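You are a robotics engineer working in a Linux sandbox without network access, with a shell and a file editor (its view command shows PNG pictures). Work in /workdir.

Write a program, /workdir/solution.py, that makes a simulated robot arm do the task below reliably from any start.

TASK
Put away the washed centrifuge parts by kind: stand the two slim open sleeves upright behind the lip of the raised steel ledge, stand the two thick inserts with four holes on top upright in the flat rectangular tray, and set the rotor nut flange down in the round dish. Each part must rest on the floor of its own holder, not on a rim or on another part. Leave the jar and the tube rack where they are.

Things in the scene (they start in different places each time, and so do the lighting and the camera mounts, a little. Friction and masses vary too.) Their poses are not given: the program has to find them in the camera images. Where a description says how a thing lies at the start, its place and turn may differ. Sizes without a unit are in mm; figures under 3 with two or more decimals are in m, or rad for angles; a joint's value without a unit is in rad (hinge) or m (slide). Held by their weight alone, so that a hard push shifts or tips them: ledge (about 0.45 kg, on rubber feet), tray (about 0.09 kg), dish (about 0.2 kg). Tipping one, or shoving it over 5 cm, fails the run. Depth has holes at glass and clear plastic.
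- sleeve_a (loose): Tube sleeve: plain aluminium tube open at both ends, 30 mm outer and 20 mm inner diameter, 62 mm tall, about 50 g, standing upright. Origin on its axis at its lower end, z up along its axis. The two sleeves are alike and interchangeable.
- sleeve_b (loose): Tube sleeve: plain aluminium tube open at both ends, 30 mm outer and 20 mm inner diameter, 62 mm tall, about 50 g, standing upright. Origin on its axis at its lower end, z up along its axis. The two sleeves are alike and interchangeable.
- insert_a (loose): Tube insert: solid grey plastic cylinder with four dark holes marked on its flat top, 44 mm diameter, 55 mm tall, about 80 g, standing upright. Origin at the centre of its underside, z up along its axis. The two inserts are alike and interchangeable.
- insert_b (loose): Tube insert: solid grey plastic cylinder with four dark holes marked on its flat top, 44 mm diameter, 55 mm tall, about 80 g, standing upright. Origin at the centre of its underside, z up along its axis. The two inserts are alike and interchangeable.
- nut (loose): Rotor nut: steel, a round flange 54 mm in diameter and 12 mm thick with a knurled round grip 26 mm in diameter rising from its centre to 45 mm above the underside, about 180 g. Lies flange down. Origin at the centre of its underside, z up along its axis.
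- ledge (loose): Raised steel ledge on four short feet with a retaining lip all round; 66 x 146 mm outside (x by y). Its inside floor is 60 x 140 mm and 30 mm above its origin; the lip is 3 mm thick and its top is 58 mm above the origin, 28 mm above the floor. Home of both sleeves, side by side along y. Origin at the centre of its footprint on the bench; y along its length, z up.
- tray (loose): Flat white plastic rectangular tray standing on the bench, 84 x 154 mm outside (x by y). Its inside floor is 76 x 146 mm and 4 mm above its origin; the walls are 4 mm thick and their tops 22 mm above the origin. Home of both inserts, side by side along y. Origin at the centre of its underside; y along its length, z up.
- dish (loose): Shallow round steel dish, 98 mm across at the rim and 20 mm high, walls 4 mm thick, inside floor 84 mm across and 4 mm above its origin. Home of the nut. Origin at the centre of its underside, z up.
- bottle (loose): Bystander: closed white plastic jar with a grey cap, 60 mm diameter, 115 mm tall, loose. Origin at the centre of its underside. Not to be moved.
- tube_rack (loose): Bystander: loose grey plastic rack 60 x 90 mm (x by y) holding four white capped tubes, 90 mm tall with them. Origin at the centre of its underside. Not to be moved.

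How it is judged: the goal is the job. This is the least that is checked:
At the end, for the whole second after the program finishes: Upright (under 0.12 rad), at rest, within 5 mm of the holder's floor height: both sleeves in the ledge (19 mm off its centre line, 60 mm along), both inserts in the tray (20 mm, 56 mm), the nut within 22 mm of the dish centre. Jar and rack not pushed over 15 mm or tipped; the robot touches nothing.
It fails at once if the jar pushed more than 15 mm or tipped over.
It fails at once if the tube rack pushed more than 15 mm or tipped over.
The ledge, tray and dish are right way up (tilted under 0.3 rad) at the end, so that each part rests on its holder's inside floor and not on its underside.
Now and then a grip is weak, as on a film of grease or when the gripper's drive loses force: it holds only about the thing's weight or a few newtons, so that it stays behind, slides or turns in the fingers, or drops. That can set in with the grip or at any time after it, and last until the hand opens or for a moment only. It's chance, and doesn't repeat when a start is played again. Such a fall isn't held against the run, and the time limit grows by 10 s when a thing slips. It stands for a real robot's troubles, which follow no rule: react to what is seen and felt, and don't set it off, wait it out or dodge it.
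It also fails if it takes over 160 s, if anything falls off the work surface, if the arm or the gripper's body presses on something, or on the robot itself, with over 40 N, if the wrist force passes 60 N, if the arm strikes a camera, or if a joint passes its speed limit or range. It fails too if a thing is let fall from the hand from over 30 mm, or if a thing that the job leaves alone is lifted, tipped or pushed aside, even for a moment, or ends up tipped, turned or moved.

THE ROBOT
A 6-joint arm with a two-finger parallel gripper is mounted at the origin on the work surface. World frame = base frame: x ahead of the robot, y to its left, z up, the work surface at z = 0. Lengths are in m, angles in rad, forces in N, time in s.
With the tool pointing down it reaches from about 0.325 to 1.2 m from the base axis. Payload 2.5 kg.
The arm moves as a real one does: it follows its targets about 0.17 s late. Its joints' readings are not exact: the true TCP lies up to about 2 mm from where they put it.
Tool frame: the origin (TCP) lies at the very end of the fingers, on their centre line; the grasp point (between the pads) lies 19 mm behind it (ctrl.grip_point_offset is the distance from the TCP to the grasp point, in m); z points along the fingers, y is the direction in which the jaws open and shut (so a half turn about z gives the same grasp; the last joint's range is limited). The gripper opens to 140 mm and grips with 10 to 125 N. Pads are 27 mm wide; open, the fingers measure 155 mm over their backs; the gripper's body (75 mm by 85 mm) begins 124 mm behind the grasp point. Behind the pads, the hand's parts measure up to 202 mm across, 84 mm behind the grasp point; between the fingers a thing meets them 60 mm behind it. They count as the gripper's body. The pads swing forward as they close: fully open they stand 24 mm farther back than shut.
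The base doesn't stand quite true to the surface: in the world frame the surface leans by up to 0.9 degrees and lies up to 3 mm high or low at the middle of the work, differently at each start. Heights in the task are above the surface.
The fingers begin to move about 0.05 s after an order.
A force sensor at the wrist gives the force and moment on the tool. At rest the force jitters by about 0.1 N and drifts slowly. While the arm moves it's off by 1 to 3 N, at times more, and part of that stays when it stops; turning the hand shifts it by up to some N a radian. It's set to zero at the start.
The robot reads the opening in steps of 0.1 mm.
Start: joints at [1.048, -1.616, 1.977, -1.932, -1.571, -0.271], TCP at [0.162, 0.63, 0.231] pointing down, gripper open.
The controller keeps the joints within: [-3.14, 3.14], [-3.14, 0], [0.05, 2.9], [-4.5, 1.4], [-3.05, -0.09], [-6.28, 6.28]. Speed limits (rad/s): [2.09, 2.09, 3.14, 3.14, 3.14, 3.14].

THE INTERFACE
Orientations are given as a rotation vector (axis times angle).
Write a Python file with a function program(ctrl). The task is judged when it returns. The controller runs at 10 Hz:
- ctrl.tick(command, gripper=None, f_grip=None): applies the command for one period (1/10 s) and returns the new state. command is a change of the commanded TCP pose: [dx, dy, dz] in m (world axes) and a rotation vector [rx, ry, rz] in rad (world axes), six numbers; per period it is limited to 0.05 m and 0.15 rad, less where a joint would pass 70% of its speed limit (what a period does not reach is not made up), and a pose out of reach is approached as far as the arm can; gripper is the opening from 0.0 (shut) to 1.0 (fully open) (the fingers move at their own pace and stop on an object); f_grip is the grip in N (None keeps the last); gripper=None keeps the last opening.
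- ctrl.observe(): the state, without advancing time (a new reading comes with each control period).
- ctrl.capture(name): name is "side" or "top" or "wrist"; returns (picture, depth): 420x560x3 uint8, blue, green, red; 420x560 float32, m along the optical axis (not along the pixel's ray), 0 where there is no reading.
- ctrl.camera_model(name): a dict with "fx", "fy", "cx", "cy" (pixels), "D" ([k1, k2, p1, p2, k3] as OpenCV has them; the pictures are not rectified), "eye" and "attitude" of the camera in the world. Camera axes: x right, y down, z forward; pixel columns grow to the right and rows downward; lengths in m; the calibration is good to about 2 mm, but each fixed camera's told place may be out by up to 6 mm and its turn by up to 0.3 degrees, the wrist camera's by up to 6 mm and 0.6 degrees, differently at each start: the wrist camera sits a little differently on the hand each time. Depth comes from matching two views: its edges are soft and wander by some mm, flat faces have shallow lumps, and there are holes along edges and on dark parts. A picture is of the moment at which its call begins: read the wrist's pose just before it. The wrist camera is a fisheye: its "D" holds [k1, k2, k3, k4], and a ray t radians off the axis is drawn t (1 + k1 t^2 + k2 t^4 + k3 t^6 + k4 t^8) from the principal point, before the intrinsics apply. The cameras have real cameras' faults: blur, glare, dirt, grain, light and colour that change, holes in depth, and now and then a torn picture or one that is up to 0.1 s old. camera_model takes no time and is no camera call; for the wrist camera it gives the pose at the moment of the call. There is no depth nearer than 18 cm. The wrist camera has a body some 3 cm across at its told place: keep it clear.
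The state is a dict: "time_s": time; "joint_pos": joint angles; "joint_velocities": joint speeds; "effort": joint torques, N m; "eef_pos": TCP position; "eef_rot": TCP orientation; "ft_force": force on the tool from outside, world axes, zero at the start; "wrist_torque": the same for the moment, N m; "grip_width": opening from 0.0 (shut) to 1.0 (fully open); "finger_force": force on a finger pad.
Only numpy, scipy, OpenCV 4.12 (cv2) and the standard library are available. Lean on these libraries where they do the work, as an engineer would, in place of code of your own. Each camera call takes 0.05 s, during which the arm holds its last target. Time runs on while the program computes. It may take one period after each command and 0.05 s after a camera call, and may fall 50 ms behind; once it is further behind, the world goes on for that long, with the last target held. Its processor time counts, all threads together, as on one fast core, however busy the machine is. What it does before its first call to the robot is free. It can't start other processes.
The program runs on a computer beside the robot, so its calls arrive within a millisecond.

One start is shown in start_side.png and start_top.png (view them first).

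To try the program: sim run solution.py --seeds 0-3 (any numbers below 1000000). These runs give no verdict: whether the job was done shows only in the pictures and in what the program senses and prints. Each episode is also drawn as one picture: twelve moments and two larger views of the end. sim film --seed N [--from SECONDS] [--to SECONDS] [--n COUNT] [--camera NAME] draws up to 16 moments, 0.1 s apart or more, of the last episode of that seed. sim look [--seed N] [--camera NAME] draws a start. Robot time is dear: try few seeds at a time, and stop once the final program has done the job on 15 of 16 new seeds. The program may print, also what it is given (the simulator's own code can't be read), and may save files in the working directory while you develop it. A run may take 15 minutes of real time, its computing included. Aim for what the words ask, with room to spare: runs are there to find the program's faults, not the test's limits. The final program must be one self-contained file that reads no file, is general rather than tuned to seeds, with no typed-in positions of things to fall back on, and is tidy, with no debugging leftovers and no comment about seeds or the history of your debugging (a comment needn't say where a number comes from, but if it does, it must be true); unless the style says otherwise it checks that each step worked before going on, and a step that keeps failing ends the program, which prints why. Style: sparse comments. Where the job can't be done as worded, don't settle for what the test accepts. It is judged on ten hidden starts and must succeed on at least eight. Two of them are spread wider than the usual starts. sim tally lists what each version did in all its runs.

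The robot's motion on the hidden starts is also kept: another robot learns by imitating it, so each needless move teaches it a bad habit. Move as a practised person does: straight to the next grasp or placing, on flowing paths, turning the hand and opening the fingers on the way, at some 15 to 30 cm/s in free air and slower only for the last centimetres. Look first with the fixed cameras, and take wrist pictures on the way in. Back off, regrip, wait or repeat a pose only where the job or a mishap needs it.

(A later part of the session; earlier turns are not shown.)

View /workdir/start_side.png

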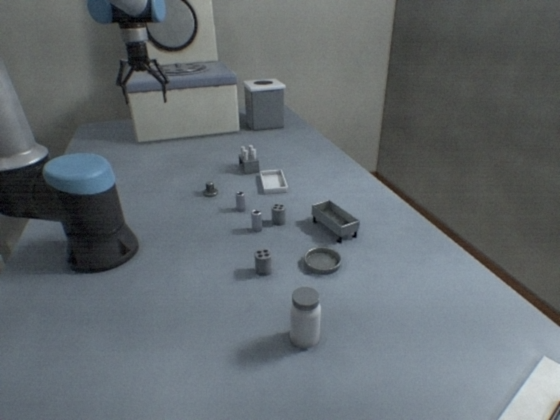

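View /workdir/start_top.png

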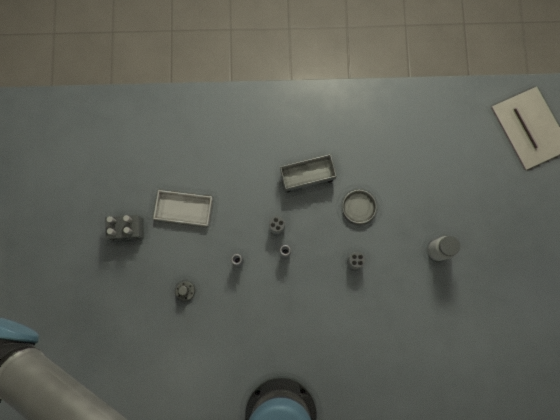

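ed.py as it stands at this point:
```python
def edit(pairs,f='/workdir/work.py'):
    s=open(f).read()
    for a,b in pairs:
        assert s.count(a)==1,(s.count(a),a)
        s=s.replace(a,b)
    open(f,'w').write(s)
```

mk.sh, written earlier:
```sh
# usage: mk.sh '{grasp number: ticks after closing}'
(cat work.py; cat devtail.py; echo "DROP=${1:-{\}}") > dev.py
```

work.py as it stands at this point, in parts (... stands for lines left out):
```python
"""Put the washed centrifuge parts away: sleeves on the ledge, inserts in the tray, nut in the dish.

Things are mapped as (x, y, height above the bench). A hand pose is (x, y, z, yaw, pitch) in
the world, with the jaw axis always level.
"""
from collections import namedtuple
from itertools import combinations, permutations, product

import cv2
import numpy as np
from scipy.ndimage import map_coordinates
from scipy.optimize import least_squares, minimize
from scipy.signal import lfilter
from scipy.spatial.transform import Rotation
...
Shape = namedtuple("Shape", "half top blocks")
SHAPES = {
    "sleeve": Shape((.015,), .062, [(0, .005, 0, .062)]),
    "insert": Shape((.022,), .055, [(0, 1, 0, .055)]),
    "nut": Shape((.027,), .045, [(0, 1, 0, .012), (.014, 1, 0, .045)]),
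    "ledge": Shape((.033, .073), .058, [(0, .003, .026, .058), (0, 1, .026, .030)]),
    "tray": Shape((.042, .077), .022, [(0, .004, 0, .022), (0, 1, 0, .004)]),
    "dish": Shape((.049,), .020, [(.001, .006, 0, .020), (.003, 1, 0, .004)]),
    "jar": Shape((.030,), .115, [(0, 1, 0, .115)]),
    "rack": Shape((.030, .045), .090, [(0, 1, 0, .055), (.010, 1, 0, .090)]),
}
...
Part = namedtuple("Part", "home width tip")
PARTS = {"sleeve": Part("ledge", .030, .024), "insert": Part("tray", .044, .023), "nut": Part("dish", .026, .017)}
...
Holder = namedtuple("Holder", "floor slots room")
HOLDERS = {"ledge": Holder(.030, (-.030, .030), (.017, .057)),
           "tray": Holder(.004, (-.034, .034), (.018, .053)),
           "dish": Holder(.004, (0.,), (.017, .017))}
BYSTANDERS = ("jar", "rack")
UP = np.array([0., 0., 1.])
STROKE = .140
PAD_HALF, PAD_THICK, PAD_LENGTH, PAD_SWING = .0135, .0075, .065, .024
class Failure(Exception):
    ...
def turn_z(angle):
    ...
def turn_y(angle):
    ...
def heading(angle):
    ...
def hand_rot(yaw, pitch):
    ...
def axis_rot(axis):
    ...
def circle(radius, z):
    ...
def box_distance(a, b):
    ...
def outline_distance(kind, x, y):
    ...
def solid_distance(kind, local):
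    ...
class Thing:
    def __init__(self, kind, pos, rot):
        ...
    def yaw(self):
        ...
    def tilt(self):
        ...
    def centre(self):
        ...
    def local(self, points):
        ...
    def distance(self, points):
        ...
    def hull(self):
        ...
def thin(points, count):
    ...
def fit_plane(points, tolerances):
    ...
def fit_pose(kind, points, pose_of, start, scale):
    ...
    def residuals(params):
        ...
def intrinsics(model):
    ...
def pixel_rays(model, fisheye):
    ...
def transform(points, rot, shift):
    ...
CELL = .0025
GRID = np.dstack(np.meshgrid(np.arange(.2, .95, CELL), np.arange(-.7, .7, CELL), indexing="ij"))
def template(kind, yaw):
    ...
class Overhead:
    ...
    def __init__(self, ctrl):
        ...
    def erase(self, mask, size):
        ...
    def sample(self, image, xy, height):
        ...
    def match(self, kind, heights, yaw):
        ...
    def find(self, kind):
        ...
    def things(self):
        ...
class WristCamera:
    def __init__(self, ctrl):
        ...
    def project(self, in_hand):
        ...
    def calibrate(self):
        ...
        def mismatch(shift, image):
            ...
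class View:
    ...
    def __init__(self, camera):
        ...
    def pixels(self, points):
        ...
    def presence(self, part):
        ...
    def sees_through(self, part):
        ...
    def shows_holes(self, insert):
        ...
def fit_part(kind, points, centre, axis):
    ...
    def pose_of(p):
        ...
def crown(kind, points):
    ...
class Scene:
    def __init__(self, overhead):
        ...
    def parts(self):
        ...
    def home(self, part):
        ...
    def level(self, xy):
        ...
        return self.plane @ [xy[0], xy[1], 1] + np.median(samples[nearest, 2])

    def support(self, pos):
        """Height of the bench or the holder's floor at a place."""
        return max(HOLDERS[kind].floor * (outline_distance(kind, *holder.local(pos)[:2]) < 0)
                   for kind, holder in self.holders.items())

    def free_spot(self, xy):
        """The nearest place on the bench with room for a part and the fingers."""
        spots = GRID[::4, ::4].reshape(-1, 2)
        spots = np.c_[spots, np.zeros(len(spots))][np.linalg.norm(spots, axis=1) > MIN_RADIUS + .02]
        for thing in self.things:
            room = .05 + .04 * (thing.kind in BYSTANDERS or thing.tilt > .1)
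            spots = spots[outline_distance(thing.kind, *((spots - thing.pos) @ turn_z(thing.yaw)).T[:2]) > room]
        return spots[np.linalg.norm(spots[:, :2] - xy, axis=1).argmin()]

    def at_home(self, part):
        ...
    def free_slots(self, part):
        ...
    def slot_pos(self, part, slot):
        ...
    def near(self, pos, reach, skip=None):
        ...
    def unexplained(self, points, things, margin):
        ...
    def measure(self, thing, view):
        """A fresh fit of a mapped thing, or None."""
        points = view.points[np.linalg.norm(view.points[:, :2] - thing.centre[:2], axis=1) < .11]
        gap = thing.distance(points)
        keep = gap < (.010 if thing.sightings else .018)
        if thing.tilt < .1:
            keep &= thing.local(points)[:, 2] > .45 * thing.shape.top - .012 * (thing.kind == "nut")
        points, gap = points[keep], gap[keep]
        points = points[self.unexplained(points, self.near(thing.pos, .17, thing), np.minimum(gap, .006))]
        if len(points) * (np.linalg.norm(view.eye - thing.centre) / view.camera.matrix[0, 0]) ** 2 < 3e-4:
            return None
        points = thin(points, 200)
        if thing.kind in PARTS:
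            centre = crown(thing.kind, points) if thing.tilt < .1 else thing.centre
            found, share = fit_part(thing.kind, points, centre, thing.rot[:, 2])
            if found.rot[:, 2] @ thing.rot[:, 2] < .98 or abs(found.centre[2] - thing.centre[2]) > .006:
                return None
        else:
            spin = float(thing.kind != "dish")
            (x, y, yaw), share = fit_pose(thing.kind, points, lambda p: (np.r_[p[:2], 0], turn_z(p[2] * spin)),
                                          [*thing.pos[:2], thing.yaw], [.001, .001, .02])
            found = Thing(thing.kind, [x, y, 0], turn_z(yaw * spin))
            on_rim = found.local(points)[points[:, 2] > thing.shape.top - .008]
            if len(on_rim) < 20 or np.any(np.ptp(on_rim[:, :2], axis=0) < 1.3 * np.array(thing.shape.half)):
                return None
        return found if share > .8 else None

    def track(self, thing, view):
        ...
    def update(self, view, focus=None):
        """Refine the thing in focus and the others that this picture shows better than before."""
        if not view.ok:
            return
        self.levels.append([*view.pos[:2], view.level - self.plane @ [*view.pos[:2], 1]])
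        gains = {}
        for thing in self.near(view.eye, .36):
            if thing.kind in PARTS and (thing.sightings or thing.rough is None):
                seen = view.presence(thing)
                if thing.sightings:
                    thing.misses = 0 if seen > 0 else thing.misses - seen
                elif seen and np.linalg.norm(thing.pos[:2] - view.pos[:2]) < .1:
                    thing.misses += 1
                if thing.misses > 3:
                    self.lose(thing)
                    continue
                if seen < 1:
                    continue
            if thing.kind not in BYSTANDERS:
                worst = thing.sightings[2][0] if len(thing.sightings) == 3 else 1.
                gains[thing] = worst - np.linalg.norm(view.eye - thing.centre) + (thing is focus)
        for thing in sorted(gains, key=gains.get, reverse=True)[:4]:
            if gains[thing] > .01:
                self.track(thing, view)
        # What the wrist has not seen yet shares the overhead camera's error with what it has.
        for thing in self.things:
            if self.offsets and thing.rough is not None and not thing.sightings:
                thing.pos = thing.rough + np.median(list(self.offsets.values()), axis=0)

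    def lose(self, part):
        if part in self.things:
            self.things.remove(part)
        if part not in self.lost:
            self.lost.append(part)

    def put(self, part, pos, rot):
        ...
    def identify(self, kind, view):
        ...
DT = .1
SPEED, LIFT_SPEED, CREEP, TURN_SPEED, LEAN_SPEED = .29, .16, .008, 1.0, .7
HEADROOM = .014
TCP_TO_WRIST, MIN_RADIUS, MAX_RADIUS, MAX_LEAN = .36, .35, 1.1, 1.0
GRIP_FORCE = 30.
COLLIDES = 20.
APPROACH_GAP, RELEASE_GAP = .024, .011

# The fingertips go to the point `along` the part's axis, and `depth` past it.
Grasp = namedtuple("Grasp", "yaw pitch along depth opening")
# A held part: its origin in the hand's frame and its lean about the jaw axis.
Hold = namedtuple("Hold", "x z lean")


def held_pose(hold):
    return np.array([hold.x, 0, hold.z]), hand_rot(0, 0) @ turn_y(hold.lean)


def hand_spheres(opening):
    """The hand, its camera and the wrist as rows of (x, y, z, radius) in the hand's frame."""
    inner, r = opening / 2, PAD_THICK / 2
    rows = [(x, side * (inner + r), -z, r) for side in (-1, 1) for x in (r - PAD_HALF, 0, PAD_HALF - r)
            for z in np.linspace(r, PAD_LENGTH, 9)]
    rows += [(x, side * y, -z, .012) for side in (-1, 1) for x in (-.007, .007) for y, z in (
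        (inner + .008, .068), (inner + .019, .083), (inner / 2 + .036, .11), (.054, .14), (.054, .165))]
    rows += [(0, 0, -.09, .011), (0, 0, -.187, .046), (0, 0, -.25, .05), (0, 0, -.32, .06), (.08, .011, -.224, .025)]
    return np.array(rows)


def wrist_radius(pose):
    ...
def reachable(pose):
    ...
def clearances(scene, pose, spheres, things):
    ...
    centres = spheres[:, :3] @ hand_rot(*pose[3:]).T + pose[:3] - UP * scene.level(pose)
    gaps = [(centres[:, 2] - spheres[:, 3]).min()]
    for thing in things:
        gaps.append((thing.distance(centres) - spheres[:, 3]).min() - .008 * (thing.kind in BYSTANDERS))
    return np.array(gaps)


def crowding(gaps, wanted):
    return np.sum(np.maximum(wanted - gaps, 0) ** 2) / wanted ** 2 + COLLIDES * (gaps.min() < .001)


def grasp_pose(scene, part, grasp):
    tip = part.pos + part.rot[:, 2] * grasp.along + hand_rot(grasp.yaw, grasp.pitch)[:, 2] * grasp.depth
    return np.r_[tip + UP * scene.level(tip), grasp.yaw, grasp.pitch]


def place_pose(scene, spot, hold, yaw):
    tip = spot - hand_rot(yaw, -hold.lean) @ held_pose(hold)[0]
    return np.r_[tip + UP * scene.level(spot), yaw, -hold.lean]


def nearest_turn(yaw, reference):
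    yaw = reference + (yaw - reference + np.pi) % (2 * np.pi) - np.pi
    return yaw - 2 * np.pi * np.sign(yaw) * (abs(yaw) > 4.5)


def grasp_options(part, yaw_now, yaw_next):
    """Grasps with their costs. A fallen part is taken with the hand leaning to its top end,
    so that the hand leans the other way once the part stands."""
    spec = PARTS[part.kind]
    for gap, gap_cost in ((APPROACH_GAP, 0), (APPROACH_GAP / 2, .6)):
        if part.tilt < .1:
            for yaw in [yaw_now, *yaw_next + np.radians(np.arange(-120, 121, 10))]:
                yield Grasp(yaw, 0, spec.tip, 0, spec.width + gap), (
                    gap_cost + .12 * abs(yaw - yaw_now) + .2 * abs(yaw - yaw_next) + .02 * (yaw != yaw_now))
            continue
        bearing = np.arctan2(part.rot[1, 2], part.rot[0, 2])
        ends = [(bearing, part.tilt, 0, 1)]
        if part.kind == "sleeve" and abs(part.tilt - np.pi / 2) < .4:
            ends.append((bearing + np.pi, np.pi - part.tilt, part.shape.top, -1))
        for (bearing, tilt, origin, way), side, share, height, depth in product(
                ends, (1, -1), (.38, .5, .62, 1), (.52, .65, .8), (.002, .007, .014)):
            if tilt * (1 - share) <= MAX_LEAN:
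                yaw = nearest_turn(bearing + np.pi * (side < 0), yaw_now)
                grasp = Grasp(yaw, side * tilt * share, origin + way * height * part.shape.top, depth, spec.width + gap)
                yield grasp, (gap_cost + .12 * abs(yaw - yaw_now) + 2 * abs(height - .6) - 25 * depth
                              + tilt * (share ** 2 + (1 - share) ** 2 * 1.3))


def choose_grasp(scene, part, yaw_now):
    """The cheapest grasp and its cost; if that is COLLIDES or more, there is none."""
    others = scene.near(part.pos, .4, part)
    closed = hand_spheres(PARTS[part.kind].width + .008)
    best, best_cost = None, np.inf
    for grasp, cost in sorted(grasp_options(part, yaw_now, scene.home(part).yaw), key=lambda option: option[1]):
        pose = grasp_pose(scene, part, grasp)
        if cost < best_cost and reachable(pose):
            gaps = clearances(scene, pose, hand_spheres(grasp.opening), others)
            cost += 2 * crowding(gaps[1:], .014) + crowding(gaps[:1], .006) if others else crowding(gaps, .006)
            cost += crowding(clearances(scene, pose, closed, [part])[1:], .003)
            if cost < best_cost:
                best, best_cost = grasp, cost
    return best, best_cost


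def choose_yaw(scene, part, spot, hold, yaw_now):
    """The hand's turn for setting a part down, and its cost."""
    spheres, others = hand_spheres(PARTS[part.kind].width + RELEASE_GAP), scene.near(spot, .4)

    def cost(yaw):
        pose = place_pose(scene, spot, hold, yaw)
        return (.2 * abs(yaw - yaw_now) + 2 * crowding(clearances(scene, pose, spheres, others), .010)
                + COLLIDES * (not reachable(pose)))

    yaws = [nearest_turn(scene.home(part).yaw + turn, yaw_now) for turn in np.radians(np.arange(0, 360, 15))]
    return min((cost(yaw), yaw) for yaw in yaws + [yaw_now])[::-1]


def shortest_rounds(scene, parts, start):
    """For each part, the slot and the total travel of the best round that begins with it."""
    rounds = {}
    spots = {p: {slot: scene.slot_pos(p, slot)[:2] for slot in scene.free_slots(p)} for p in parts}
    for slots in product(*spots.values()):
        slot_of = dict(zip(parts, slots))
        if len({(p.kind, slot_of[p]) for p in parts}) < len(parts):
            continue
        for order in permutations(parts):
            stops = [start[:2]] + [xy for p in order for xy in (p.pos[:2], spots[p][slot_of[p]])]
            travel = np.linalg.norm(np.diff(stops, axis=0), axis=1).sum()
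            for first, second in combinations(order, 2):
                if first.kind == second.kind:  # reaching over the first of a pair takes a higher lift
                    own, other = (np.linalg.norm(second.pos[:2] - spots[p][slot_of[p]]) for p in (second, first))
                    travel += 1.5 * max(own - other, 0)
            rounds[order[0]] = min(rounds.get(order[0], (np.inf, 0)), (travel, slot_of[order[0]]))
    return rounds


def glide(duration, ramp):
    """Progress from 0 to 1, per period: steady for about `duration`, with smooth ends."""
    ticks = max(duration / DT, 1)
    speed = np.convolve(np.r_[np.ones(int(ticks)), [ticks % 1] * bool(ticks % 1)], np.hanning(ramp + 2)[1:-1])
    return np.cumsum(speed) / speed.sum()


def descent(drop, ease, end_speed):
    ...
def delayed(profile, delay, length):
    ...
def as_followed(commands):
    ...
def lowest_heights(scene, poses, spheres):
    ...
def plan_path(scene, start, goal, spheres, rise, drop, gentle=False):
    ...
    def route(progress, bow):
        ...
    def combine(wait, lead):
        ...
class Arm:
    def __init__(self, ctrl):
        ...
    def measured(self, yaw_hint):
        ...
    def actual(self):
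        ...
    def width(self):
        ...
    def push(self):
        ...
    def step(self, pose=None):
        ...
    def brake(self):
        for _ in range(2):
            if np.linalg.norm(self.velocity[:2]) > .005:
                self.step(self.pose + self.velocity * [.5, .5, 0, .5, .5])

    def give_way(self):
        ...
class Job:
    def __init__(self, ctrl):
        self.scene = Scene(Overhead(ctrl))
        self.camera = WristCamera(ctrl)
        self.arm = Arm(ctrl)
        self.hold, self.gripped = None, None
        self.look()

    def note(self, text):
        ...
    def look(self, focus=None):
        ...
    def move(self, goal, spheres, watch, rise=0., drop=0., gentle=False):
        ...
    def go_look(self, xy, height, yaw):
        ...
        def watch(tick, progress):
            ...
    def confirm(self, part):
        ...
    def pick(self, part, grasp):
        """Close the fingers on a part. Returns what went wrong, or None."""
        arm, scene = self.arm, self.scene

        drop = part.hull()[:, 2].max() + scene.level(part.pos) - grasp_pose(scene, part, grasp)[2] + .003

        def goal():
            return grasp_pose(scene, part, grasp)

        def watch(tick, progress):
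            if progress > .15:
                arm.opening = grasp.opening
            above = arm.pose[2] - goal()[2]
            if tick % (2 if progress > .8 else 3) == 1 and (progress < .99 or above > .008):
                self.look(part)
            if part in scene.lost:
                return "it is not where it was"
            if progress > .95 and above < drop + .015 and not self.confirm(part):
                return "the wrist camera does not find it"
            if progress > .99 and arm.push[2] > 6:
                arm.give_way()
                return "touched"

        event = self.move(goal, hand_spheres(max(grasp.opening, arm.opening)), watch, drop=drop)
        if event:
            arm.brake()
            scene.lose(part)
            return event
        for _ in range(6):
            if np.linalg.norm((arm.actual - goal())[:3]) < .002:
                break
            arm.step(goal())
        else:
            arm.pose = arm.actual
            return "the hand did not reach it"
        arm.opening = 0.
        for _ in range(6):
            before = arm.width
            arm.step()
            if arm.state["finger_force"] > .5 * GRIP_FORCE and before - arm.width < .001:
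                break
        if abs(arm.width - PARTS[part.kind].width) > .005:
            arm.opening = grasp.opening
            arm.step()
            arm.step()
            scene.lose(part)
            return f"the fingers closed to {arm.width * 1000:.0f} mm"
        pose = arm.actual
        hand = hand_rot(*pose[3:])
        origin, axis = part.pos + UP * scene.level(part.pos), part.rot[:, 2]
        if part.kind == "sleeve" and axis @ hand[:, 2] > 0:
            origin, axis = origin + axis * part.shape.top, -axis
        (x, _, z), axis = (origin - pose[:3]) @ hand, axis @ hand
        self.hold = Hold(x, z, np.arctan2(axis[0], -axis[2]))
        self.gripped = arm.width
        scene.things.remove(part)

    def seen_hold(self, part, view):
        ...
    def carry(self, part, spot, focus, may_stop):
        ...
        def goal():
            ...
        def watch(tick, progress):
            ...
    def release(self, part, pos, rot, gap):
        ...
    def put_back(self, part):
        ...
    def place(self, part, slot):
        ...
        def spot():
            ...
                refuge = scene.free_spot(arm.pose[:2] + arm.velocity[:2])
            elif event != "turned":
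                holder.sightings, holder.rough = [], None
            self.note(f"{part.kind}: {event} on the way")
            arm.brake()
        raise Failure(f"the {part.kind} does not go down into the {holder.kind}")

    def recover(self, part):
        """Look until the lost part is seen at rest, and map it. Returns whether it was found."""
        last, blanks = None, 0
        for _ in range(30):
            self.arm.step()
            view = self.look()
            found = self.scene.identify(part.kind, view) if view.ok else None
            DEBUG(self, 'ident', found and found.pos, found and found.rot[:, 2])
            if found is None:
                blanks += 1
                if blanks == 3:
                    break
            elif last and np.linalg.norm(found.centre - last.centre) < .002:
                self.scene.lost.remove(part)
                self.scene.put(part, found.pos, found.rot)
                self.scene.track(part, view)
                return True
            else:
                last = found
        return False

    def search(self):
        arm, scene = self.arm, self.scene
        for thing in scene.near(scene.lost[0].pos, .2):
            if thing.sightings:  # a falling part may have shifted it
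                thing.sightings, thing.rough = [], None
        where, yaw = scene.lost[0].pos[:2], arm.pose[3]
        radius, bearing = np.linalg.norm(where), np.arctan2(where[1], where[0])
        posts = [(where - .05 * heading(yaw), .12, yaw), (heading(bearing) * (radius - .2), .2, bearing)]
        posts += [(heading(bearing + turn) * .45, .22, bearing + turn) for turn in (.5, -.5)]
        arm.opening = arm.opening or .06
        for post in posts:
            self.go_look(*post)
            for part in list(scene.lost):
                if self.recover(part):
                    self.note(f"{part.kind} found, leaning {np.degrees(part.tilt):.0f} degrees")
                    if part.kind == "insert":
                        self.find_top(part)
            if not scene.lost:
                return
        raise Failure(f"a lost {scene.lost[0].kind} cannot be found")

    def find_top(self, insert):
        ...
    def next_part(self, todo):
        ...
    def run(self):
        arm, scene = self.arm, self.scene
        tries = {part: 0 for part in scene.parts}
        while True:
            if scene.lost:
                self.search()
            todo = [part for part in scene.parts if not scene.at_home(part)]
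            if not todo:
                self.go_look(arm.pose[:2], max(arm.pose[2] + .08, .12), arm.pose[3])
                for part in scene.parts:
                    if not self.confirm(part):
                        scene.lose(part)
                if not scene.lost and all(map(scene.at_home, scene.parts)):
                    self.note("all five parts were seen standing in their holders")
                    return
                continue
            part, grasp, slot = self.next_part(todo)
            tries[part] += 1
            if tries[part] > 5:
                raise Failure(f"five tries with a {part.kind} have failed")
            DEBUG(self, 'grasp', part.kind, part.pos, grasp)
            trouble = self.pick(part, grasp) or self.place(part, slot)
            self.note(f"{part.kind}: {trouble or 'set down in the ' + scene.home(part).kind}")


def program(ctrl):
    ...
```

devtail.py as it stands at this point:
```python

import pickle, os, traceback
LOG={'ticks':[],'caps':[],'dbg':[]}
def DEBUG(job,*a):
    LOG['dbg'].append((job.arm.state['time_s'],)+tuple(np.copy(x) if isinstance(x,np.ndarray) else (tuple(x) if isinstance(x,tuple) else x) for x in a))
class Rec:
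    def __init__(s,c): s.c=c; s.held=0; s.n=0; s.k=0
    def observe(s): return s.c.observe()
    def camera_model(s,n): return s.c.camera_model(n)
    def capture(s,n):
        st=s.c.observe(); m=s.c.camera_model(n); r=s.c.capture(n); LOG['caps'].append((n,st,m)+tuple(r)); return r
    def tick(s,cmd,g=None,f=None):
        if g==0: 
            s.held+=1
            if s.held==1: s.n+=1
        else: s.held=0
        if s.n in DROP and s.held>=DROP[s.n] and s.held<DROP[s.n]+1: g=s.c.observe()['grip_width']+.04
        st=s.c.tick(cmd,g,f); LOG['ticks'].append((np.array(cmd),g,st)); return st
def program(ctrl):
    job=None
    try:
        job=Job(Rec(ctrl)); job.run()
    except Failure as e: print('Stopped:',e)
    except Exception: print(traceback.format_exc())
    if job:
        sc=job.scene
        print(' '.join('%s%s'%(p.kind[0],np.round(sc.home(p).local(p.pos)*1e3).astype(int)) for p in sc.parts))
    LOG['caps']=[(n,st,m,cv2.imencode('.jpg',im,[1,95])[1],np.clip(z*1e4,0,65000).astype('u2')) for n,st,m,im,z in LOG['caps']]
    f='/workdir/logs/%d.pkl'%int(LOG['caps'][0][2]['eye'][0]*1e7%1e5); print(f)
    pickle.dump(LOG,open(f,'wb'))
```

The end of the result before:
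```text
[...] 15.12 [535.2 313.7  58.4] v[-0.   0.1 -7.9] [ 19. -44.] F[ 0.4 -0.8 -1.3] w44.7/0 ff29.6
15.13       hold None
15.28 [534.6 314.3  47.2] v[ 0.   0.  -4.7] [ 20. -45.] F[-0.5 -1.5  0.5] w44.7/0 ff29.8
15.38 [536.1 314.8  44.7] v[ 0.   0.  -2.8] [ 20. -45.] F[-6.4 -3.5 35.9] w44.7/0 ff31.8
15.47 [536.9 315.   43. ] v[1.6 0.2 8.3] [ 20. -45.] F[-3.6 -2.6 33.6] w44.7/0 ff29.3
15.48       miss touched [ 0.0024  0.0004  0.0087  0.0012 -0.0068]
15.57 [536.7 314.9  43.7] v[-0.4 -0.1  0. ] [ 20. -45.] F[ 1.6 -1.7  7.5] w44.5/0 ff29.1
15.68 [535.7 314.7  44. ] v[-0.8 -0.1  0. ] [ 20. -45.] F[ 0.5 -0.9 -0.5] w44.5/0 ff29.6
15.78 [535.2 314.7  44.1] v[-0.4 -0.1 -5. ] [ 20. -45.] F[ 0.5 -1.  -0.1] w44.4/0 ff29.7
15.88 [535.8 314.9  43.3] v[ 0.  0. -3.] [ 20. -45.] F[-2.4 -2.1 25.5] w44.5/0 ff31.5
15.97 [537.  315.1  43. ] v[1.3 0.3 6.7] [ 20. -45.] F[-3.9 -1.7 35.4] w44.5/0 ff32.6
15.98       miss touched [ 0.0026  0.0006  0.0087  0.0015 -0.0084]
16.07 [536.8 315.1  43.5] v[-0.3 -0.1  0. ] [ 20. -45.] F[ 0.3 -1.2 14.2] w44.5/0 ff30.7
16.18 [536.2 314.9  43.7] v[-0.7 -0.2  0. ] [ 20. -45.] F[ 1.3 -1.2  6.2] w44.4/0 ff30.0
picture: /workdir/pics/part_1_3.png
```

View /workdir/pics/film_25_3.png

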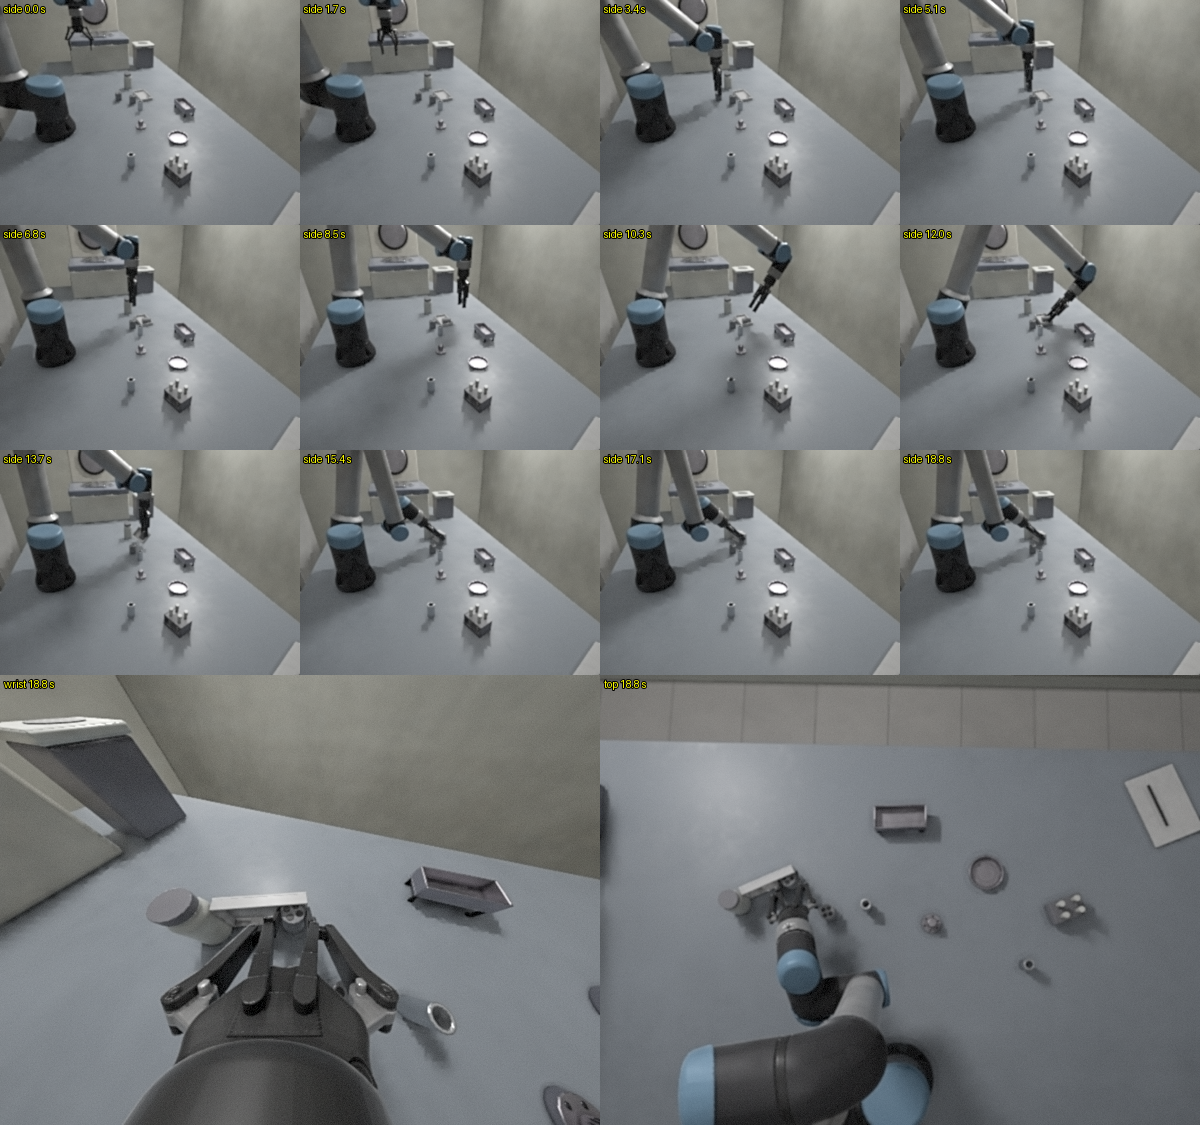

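```bash
cd /workdir; python3 - <<'E'
from ed import edit
s=open('work.py').read()
def block(a,b,new):
    global s
    i=s.index(a); j=s.index(b,i); s=s[:i]+new+s[j:]
block("# The fingertips go to the point","def hand_spheres",'''# The fingertips go to the point `along` the part's axis, then `aside` and `depth` in the hand's x and z.
# lay_pitch: None if the grasp can stand the part up, else the hand's pitch for laying it on the bench.
Grasp = namedtuple("Grasp", "yaw pitch along aside depth width gap lay_pitch")
# A held part: its centre in the hand's frame, its lean about the jaw axis and its turn about the fingers.
Hold = namedtuple("Hold", "x z lean turn")


def held_pose(kind, hold):
    rot = hand_rot(hold.turn, hold.lean)
    rot = hand_rot(0, 0) @ turn_z(hold.turn) @ turn_y(hold.lean)
    return [hold.x, 0, hold.z] - rot[:, 2] * SHAPES[kind].top / 2, rot


'''.replace("    rot = hand_rot(hold.turn, hold.lean)\n",""))
block("def crowding(","def shortest_rounds",'''def crowding(gaps, wanted):
    tightest = gaps.min(initial=1)
    return np.sum(np.maximum(1 - gaps / wanted, 0) ** 2) + 2 * (tightest < .0025) + COLLIDES * (tightest < .001)


def grasp_pose(scene, part, grasp):
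    tip = part.pos + part.rot[:, 2] * grasp.along + hand_rot(grasp.yaw, grasp.pitch) @ [grasp.aside, 0, grasp.depth]
    return np.r_[tip + UP * scene.level(tip), grasp.yaw, grasp.pitch]


def place_pose(scene, spot, load, yaw, pitch):
    """The hand's pose that has the load centred over a spot and just touching."""
    hand = hand_rot(yaw, pitch)
    reach = np.r_[hand[:2] @ load.centre, (load.hull() @ hand[2]).min()]
    return np.r_[spot - reach + UP * scene.level(spot), yaw, pitch]


def nearest_turn(yaw, reference):
    yaw = reference + (yaw - reference + np.pi) % (2 * np.pi) - np.pi
    return yaw - 2 * np.pi * np.sign(yaw) * (abs(yaw) > 4.5)


def standing_grasps(part, yaw_now, yaw_next):
    spec = PARTS[part.kind]
    for yaw in [yaw_now, *yaw_next + np.radians(np.arange(-120, 121, 10))]:
        yield (Grasp(yaw, 0, spec.tip, 0, 0, spec.width, APPROACH_GAP, None),
               .2 * abs(yaw - yaw_next) + .02 * (yaw != yaw_now))


def fallen_grasps(part):
    """The hand leans to the part's top end, so that it leans the other way once the part stands.
    Where there is no room for that, the part is first moved to a free place."""
    width, length = PARTS[part.kind].width, part.shape.top
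    if part.tilt > 2.8:
        for yaw, pitch in product(np.arange(8) * np.pi / 4, (np.pi / 4, -np.pi / 4)):
            yield Grasp(yaw, pitch, .4 * length, 0, .005, width, APPROACH_GAP, -pitch), 0
        return
    bearing = np.arctan2(part.rot[1, 2], part.rot[0, 2])
    lying = abs(part.tilt - np.pi / 2) < .25
    ends = [(bearing, part.tilt, 0, 1)]
    if part.kind == "sleeve" and lying:
        ends.append((bearing + np.pi, np.pi - part.tilt, length, -1))
    for (towards, tilt, origin, way), side, lean, height, depth in product(
            ends, (1, -1), (0, .3, .6, .8, MAX_LEAN), (.52, .65, .8), (.002, .007, .014)):
        stands = tilt - lean < MAX_LEAN + .15
        if lean < tilt + .15 and (stands or lean == 0):
            yield (Grasp(towards + np.pi * (side < 0), side * lean, origin + way * height * length, 0, depth, width,
                         APPROACH_GAP, None if stands else 0.),
                   2 * abs(height - .6) - 25 * depth + (lean ** 2 + 1.3 * (tilt - lean) ** 2 if stands else 5))
    if lying and part.kind != "nut":
        for side, aside, depth in product((1, -1), (0, .005, -.005), (-.004, .001, .008)):
            yield (Grasp(bearing + side * np.pi / 2, 0, length / 2, aside, depth, length, APPROACH_GAP, 0.),
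                   5 + 30 * abs(aside) - 25 * depth)


def choose_grasp(scene, part, yaw_now):
    """The cheapest grasp and its cost; if that is COLLIDES or more, there is none."""
    options = []
    for grasp, cost in standing_grasps(part, yaw_now, scene.home(part).yaw) if part.tilt < .1 else fallen_grasps(part):
        grasp = grasp._replace(yaw=nearest_turn(grasp.yaw, yaw_now) if part.tilt >= .1 else grasp.yaw)
        cost += .12 * abs(grasp.yaw - yaw_now)
        options += [(cost, grasp), (cost + .6, grasp._replace(gap=grasp.gap / 2))]
    others = scene.near(part.pos, .4, part)
    best, best_cost = None, np.inf
    for cost, grasp in sorted(options, key=lambda option: option[0]):
        if cost >= best_cost:
            break
        pose = grasp_pose(scene, part, grasp)
        if reachable(pose):
            closing = np.vstack([hand_spheres(grasp.width + grasp.gap * share) for share in (0, .5, 1)])
            gaps = clearances(scene, pose, closing, others)
            cost += 2 * crowding(gaps[1:], .014) + crowding(gaps[:1], .006)
            cost += crowding(clearances(scene, pose, hand_spheres(grasp.width + .008), [part])[1:], .003)
            if cost < best_cost:
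                best, best_cost = grasp, cost
    return best, best_cost


def choose_yaw(scene, spot, load, width, pitch, yaw_now):
    """The hand's turn for setting a part down, and its cost. A lying part should not point at the base."""
    spheres, others = np.vstack([hand_spheres(width), hand_spheres(width + RELEASE_GAP)]), scene.near(spot, .4)

    def cost(yaw):
        pose = place_pose(scene, spot, load, yaw, pitch)
        inward = -(hand_rot(yaw, pitch) @ load.rot[:, 2])[:2] @ spot[:2] / np.linalg.norm(spot[:2])
        return (.2 * abs(yaw - yaw_now) + 2 * crowding(clearances(scene, pose, spheres, others), .010)
                + 5 * max(inward - .1, 0) + COLLIDES * (not reachable(pose)))

    yaws = [nearest_turn(scene.home(load).yaw + turn, yaw_now) for turn in np.radians(np.arange(0, 360, 15))]
    return min((cost(yaw), yaw) for yaw in yaws + [yaw_now])[::-1]


''')
block("        if abs(arm.width - PARTS[part.kind].width) > .005:","    def recover(",'''        if abs(arm.width - grasp.width + .001) > .004:
            arm.opening = grasp.width + grasp.gap
            arm.step()
            arm.step()
            scene.lose(part)
            return "the fingers did not close on it"
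        hand = hand_rot(*arm.actual[3:])
        x, _, z = (part.centre + UP * scene.level(part.pos) - arm.actual[:3]) @ hand
        axis = part.rot[:, 2] @ hand
        if part.kind == "sleeve" and axis[2] > 0:
            axis = -axis
        if abs(axis[1]) > .7:
            self.hold = Hold(x, z, np.pi / 2, -np.sign(axis[1]) * np.pi / 2)
        else:
            self.hold = Hold(x, z, np.arctan2(axis[0], -axis[2]), 0.)
        self.held, self.gripped = part, arm.width
        scene.things.remove(part)

    @property
    def load(self):
        """The held part, in the hand's frame."""
        return Thing(self.held.kind, *held_pose(self.held.kind, self.hold))

    def check_hold(self, focus=None):
        """Look at how the part sits between the pads, and note it. Returns how far it has slid and turned."""
        view, kind, old = self.look(focus), self.held.kind, self.hold
        x, y, z = abs(view.in_hand).T
        keep = (y < self.gripped / 2 - .002) & (x < .06) & (z < .065)
        keep[keep] = self.scene.unexplained(view.points[keep], self.scene.near(view.pos, .2), .004)
        if old.turn or keep.sum() < 60:
            return 0, 0
        params, share = fit_pose(kind, thin(view.in_hand[keep], 200), lambda p: held_pose(kind, Hold(*p, 0.)),
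                                 old[:3], [.001, .001, .04])
        seen = Hold(*params, 0.)
        DEBUG(self, 'hold', seen, round(share, 2))
        if share > .8 and (abs(seen.lean - old.lean) > .15 or np.hypot(seen.x - old.x, seen.z - old.z) > .004):
            self.hold = seen if abs(seen.lean - old.lean) > .15 else seen._replace(lean=old.lean)
        return np.hypot(self.hold.x - old.x, self.hold.z - old.z), self.hold.lean - old.lean

    def just_lifted(self, start, limit):
        return np.linalg.norm((self.arm.actual - start)[:3] * [5, 5, 1]) < limit

    def carry(self, spot, pitch, holder):
        """Take the held part to `spot()` and lower it until it touches. Returns what interrupted that, or None."""
        arm, scene = self.arm, self.scene
        start, slides = arm.pose, [0.]
        yaw, cost = choose_yaw(scene, spot(), self.load, self.gripped, pitch, arm.pose[3])
        if cost >= COLLIDES:
            return "no room"

        def goal():
            return place_pose(scene, spot(), self.load, yaw, pitch) + [0, 0, .001, 0, 0]

        def watch(tick, progress):
            if arm.width < self.gripped - .006:
                return "dropped"
            if progress > .99 and arm.push[2] > 3.5:
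                arm.give_way()
                return "touched"
            weak = arm.state["finger_force"] < .6 * GRIP_FORCE
            lifting = holder and self.just_lifted(start, .02)
            if weak and lifting:
                return "sliding"
            if (tick % 3 == 2 or weak or slides[-1]) and (progress < .99 or arm.pose[2] > goal()[2] + .006):
                slide, turn = self.check_hold(holder)
                slides.append(slide)
                far = holder and np.linalg.norm((arm.pose - goal())[:2]) > .06
                if slide and (lifting or far and (weak or slides[-2])):
                    return "sliding"
                if turn:
                    return "turned"

        def down():
            miss = arm.actual - goal()
            DEBUG(self, 'miss', event, miss)
            return np.linalg.norm(miss[:2]) < .006 and miss[2] < .006

        hull = self.load.hull()
        spheres = np.vstack([hand_spheres(self.gripped), np.c_[hull, np.full(len(hull), .002)]])
        event = self.move(goal, spheres, watch, rise=.022 if holder else 0, drop=.02, gentle=True)
        while event is None and arm.actual[2] > goal()[2] - .006:
            arm.step(np.r_[goal()[:2], arm.pose[2] - CREEP * DT, goal()[3:]])
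            event = watch(0, 1.)
        if event == "touched" and not down():
            self.check_hold()
        return None if event == "touched" and down() else event

    def release(self, pos, rot, gap):
        self.arm.opening = self.gripped + gap
        self.arm.step()
        self.arm.step()
        self.scene.put(self.held, pos, rot)

    def put_back(self):
        """Undo a lift that has only just begun."""
        arm, part = self.arm, self.held
        arm.step(arm.actual)
        arm.step()
        self.check_hold()
        lifted = arm.actual[2] + hand_rot(*arm.pose[3:])[2] @ self.load.centre - self.scene.level(part.pos) - part.centre[2]
        goal = arm.pose - [0, 0, np.clip(lifted - .001, 0, .03), 0, 0]
        if lifted > .003:
            self.move(lambda: goal, hand_spheres(self.gripped), lambda *_: arm.push[2] > 3.5, gentle=True)
            arm.give_way()
        self.release(part.pos, part.rot, APPROACH_GAP / 2)

    def place(self, slot, lay_pitch):
        """Take the held part home, or to the bench if that cannot be done. Returns why not, or None."""
        arm, scene, part = self.arm, self.scene, self.held
        start, refuge, trouble = arm.pose, None, None
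        if lay_pitch is not None:
            refuge, trouble = scene.free_spot(start[:2], .09), "moved to where it can be stood up"

        def spot():
            return scene.slot_pos(part, slot) if refuge is None else refuge

        for _ in range(5):
            pitch = np.clip(-self.hold.lean, -MAX_LEAN, MAX_LEAN) if lay_pitch is None else lay_pitch
            event = self.carry(spot, pitch, scene.home(part) if refuge is None else None)
            if event is None and lay_pitch is None:
                self.release(spot(), np.eye(3), RELEASE_GAP)
                return trouble
            if event is None:
                hand = hand_rot(*arm.pose[3:])
                self.release(arm.actual[:3] + hand @ self.load.pos - UP * scene.level(refuge), hand @ self.load.rot,
                             RELEASE_GAP)
                return trouble
            if event == "dropped":
                part.pos, arm.opening = arm.actual[:3], self.gripped + APPROACH_GAP
                scene.lose(part)
                arm.brake()
                return "it slipped out of the fingers"
            if event == "sliding" and self.just_lifted(start, .03):
                self.put_back()
                return "the grip was weak, so it was put back"
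            arm.brake()
            if event != "turned":
                refuge = scene.free_spot(arm.pose[:2], .05 if event == "sliding" else .09)
                trouble = f"{event} on the way, so it was set on the bench"
                scene.doubt(start if event == "sliding" else arm.pose)
            elif abs(self.hold.lean) > MAX_LEAN + .15 and lay_pitch is None:
                lay_pitch = np.sign(self.hold.lean) * np.pi / 2 - self.hold.lean
                refuge, trouble = scene.free_spot(arm.pose[:2], .09), "it turned in the fingers and was laid down"
        raise Failure(f"the {part.kind} cannot be set down ({event})")

'''.replace("scene.doubt(start if event == \"sliding\" else arm.pose)","scene.doubt(arm.pose)"))
block("        for thing in scene.near(scene.lost[0].pos, .2):","        where, yaw","        scene.doubt(scene.lost[0].pos)\n")
block("                if thing.sightings:\n                    thing.misses","                if thing.misses > 3","                thing.misses = 0 if seen > 0 else thing.misses - seen\n")
open('work.py','w').write(s)
edit([("        arm.opening = arm.opening or .06\n",""),
("                arm.opening = grasp.opening\n","                arm.opening = grasp.width + grasp.gap\n"),
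("max(grasp.opening, arm.opening)","max(grasp.width + grasp.gap, arm.opening)"),
("self.hold, self.gripped = None, None","self.held = self.hold = self.gripped = None"),
("self.place(part, slot)","self.place(slot, grasp.lay_pitch)"),
("def free_spot(self, xy):","def free_spot(self, xy, room):"),
("with room for a part and the fingers.","with this much room round it."),
("""            room = .05 + .04 * (thing.kind in BYSTANDERS or thing.tilt > .1)
""","""            extra = .04 * (thing.kind in BYSTANDERS or thing.tilt > .1)
"""),("T[:2]) > room]","T[:2]) > room + extra]"),
("> MIN_RADIUS + .02]","> MIN_RADIUS + room]"),
("        spots = GRID[::4, ::4]","        spots = GRID[:-40:4, 40:-40:4]"),
("    def lose(self","""    def doubt(self, pos):
        \"\"\"Let new pictures replace the old ones round a mishap.\"\"\"
        for thing in self.near(pos, .2):
            for sighting in thing.sightings:
                sighting[0] = 1.

    def lose(self"""),
("(.010 if thing.sightings else .018)","(.010 if thing.sightings and thing.sightings[-1][0] < 1 else .018)"),
("""        for _ in range(2):
            if np.linalg.norm(self.velocity[:2]) > .005:
                self.step(self.pose + self.velocity * [.5, .5, 0, .5, .5])
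""","""        for _ in range(2):
            sinking = max(self.actual[2] - self.pose[2], 0)
            if np.linalg.norm(self.velocity[:2]) > .005 or sinking > .003:
                self.step(self.pose + self.velocity * [.5, .5, 0, .5, .5] + [0, 0, sinking, 0, 0])
"""),
("tries[part] > 5","tries[part] > 6"),("five tries","six tries"),
("def hand_spheres","@cache\ndef hand_spheres"),("from itertools","from functools import cache\nfrom itertools"),
])
edit([("np.clip(z*1e4,0,65000).astype('u2'))","cv2.imencode('.png',np.clip(z*2e3,0,3000).astype('u2'))[1])"),("[1,95]","[1,85]"),("a))\nclass","a))\nclass")],'devtail.py')
E
sed -i 's/(tuple(x) if isinstance(x,tuple) else x)/(tuple(-9 if y is None else y for y in x) if isinstance(x,tuple) else x)/' devtail.py
ls -la logs | head -5; rm logs/*; sh mk.sh '{1:14,4:13,6:15}'; sim run dev.py --seeds 3
```

```text
total 459416
drwxr-xr-x 2 agent agent     4096 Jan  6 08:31 .
drwxr-xr-x 5 agent agent     4096 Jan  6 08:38 ..
-rw-r--r-- 1 agent agent 41907821 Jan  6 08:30 13069.pkl
-rw-r--r-- 1 agent agent 59185939 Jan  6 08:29 23533.pkl
seed 3: ran (51.48 s, 0.82 s of it while the program computed)
  peaks (forces smoothed over 0.04 s; joint_speed as a share of its limit): {'wrist_N': 14.13, 'joint_speed': 0.59}
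  printed:
      5.6 s  insert: it slipped out of the fingers
      7.0 s  insert found, leaning 90 degrees
     16.0 s  insert: set down in the tray
     21.9 s  insert: set down in the tray
     26.3 s  sleeve: it slipped out of the fingers
     27.2 s  sleeve found, leaning 89 degrees
     35.0 s  sleeve: set down in the ledge
     41.4 s  nut: set down in the dish
     48.6 s  sleeve: set down in the ledge
     49.7 s  all five parts were seen standing in their holders
    i[-2 34  4] i[  1 -34   4] s[-1 28 30] n[ 2 -1  4] s[  1 -31  30]
    /workdir/logs/70825.pkl
seed 3 drawn, picture: /workdir/pics/film_26_3.png
1 run
```

View /workdir/pics/film_26_3.png

```bash
cd /workdir; python3 - <<'E'
from ed import edit
edit([("        if s.n in DROP and s.held>=DROP[s.n] and s.held<DROP[s.n]+1: g=s.c.observe()['grip_width']+.04\n",
"""        v=np.hypot(*cmd[:2]); d=DROP.get(s.n)
        if s.held==1: s.vmax=0
        if s.held: s.vmax=max(s.vmax,v)
        if d and s.held and s.k!=s.n and (s.held==d or d<0 and s.vmax>.012 and v<-d*.001):
            s.k=s.n; s.go=2; print('   (injected drop)')
        if getattr(s,'go',0): s.go-=1; g=s.w+.05
        else: s.w=s.c.observe()['grip_width']
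""")],'devtail.py')
E
sh mk.sh '{1:-12,3:-20,5:-8,7:-15}'; sim run dev.py --seeds 10-12
```

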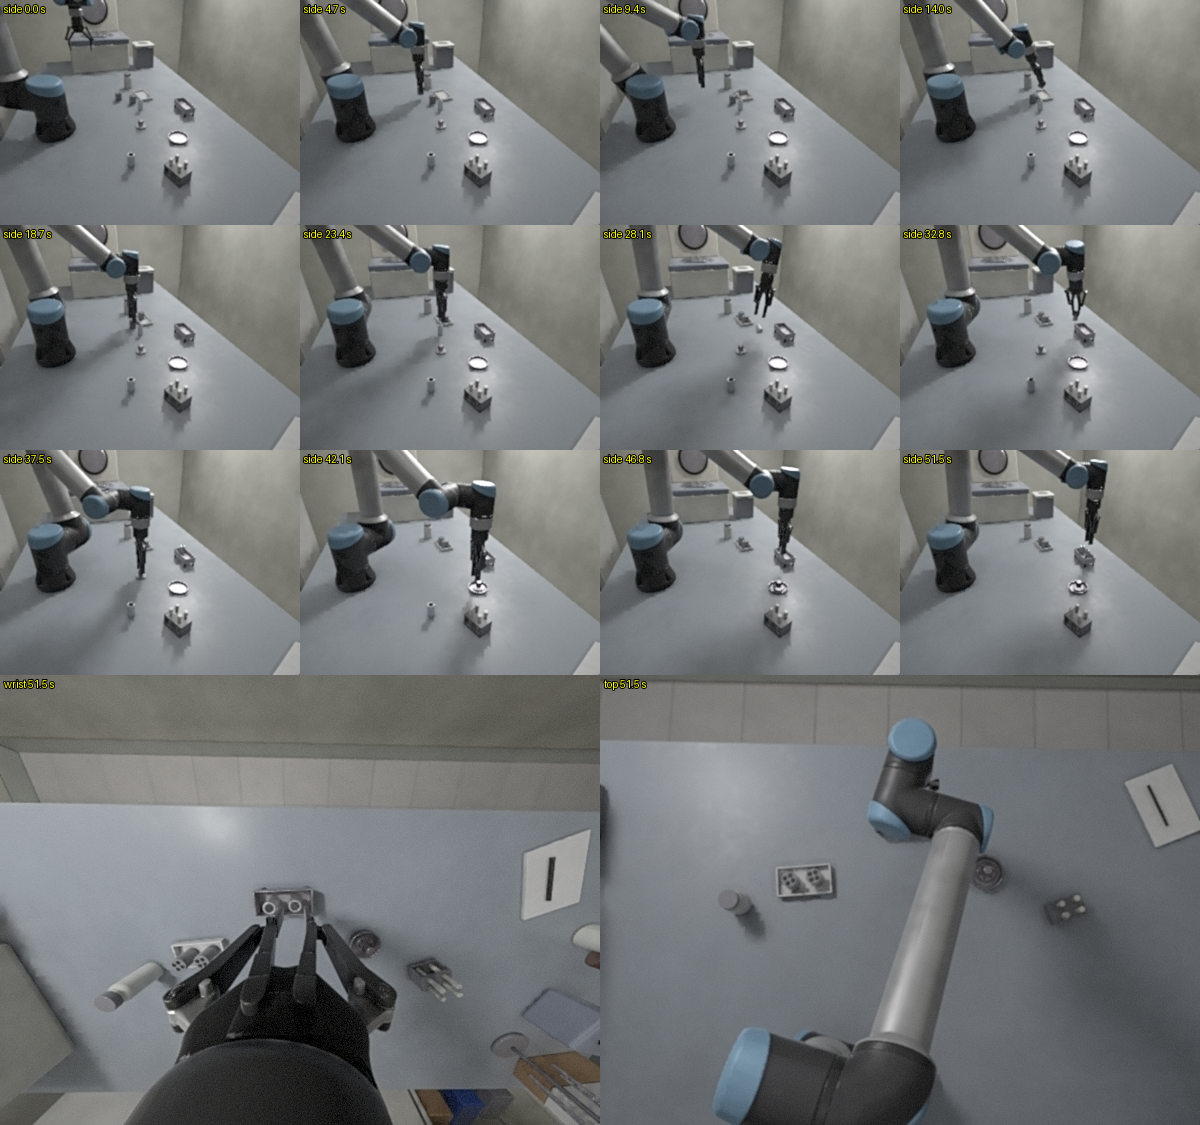

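```text
seed 10: stopped at 24.34 s: the force at the wrist passed 60 N (24.34 s, 0.67 s of it while the program computed)
  peaks (forces smoothed over 0.04 s; joint_speed as a share of its limit): {'wrist_N': 60.34, 'joint_speed': 0.24}
  printed:
       (injected drop)
      6.2 s  sleeve: it slipped out of the fingers
      7.1 s  sleeve found, leaning 89 degrees
     13.6 s  insert: set down in the tray
       (injected drop)
     17.2 s  insert: it slipped out of the fingers
     18.3 s  insert found, leaning 0 degrees
     21.6 s  insert: the grip was weak, so it was put back
       (injected drop)
seed 11: ran (51.48 s, 1.23 s of it while the program computed)
  peaks (forces smoothed over 0.04 s; joint_speed as a share of its limit): {'wrist_N': 16.06, 'joint_speed': 0.44}
  printed:
       (injected drop)
      6.7 s  nut: it slipped out of the fingers
      7.8 s  nut found, leaning 0 degrees
     13.6 s  sleeve: set down in the ledge
       (injected drop)
     17.5 s  insert: it slipped out of the fingers
     18.7 s  insert found, leaning 90 degrees
     28.4 s  insert: set down in the tray
       (injected drop)
     33.5 s  insert: it slipped out of the fingers
     34.7 s  insert found, leaning 127 degrees
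     41.1 s  insert: set down in the tray
       (injected drop)
     48.4 s  sleeve: it slipped out of the fingers
     49.3 s  sleeve found, leaning 90 degrees
    Stopped: no room to take hold of the sleeve
    n[-5  3  4] s[ 1 29 30] i[-1 51  4] i[  0 -32   4] s[ -4 -55  44]
    /workdir/logs/30940.pkl
seed 12: stopped at 6.05 s: the force at the wrist passed 60 N (6.05 s, 0.47 s of it while the program computed)
  peaks (forces smoothed over 0.04 s; joint_speed as a share of its limit): {'wrist_N': 67.35, 'joint_speed': 0.24}
  printed:
       (injected drop)
seed 10 drawn, picture: /workdir/pics/film_29_10.png
seed 11 drawn, picture: /workdir/pics/film_29_11.png
seed 12 drawn, picture: /workdir/pics/film_29_12.png
3 run
```

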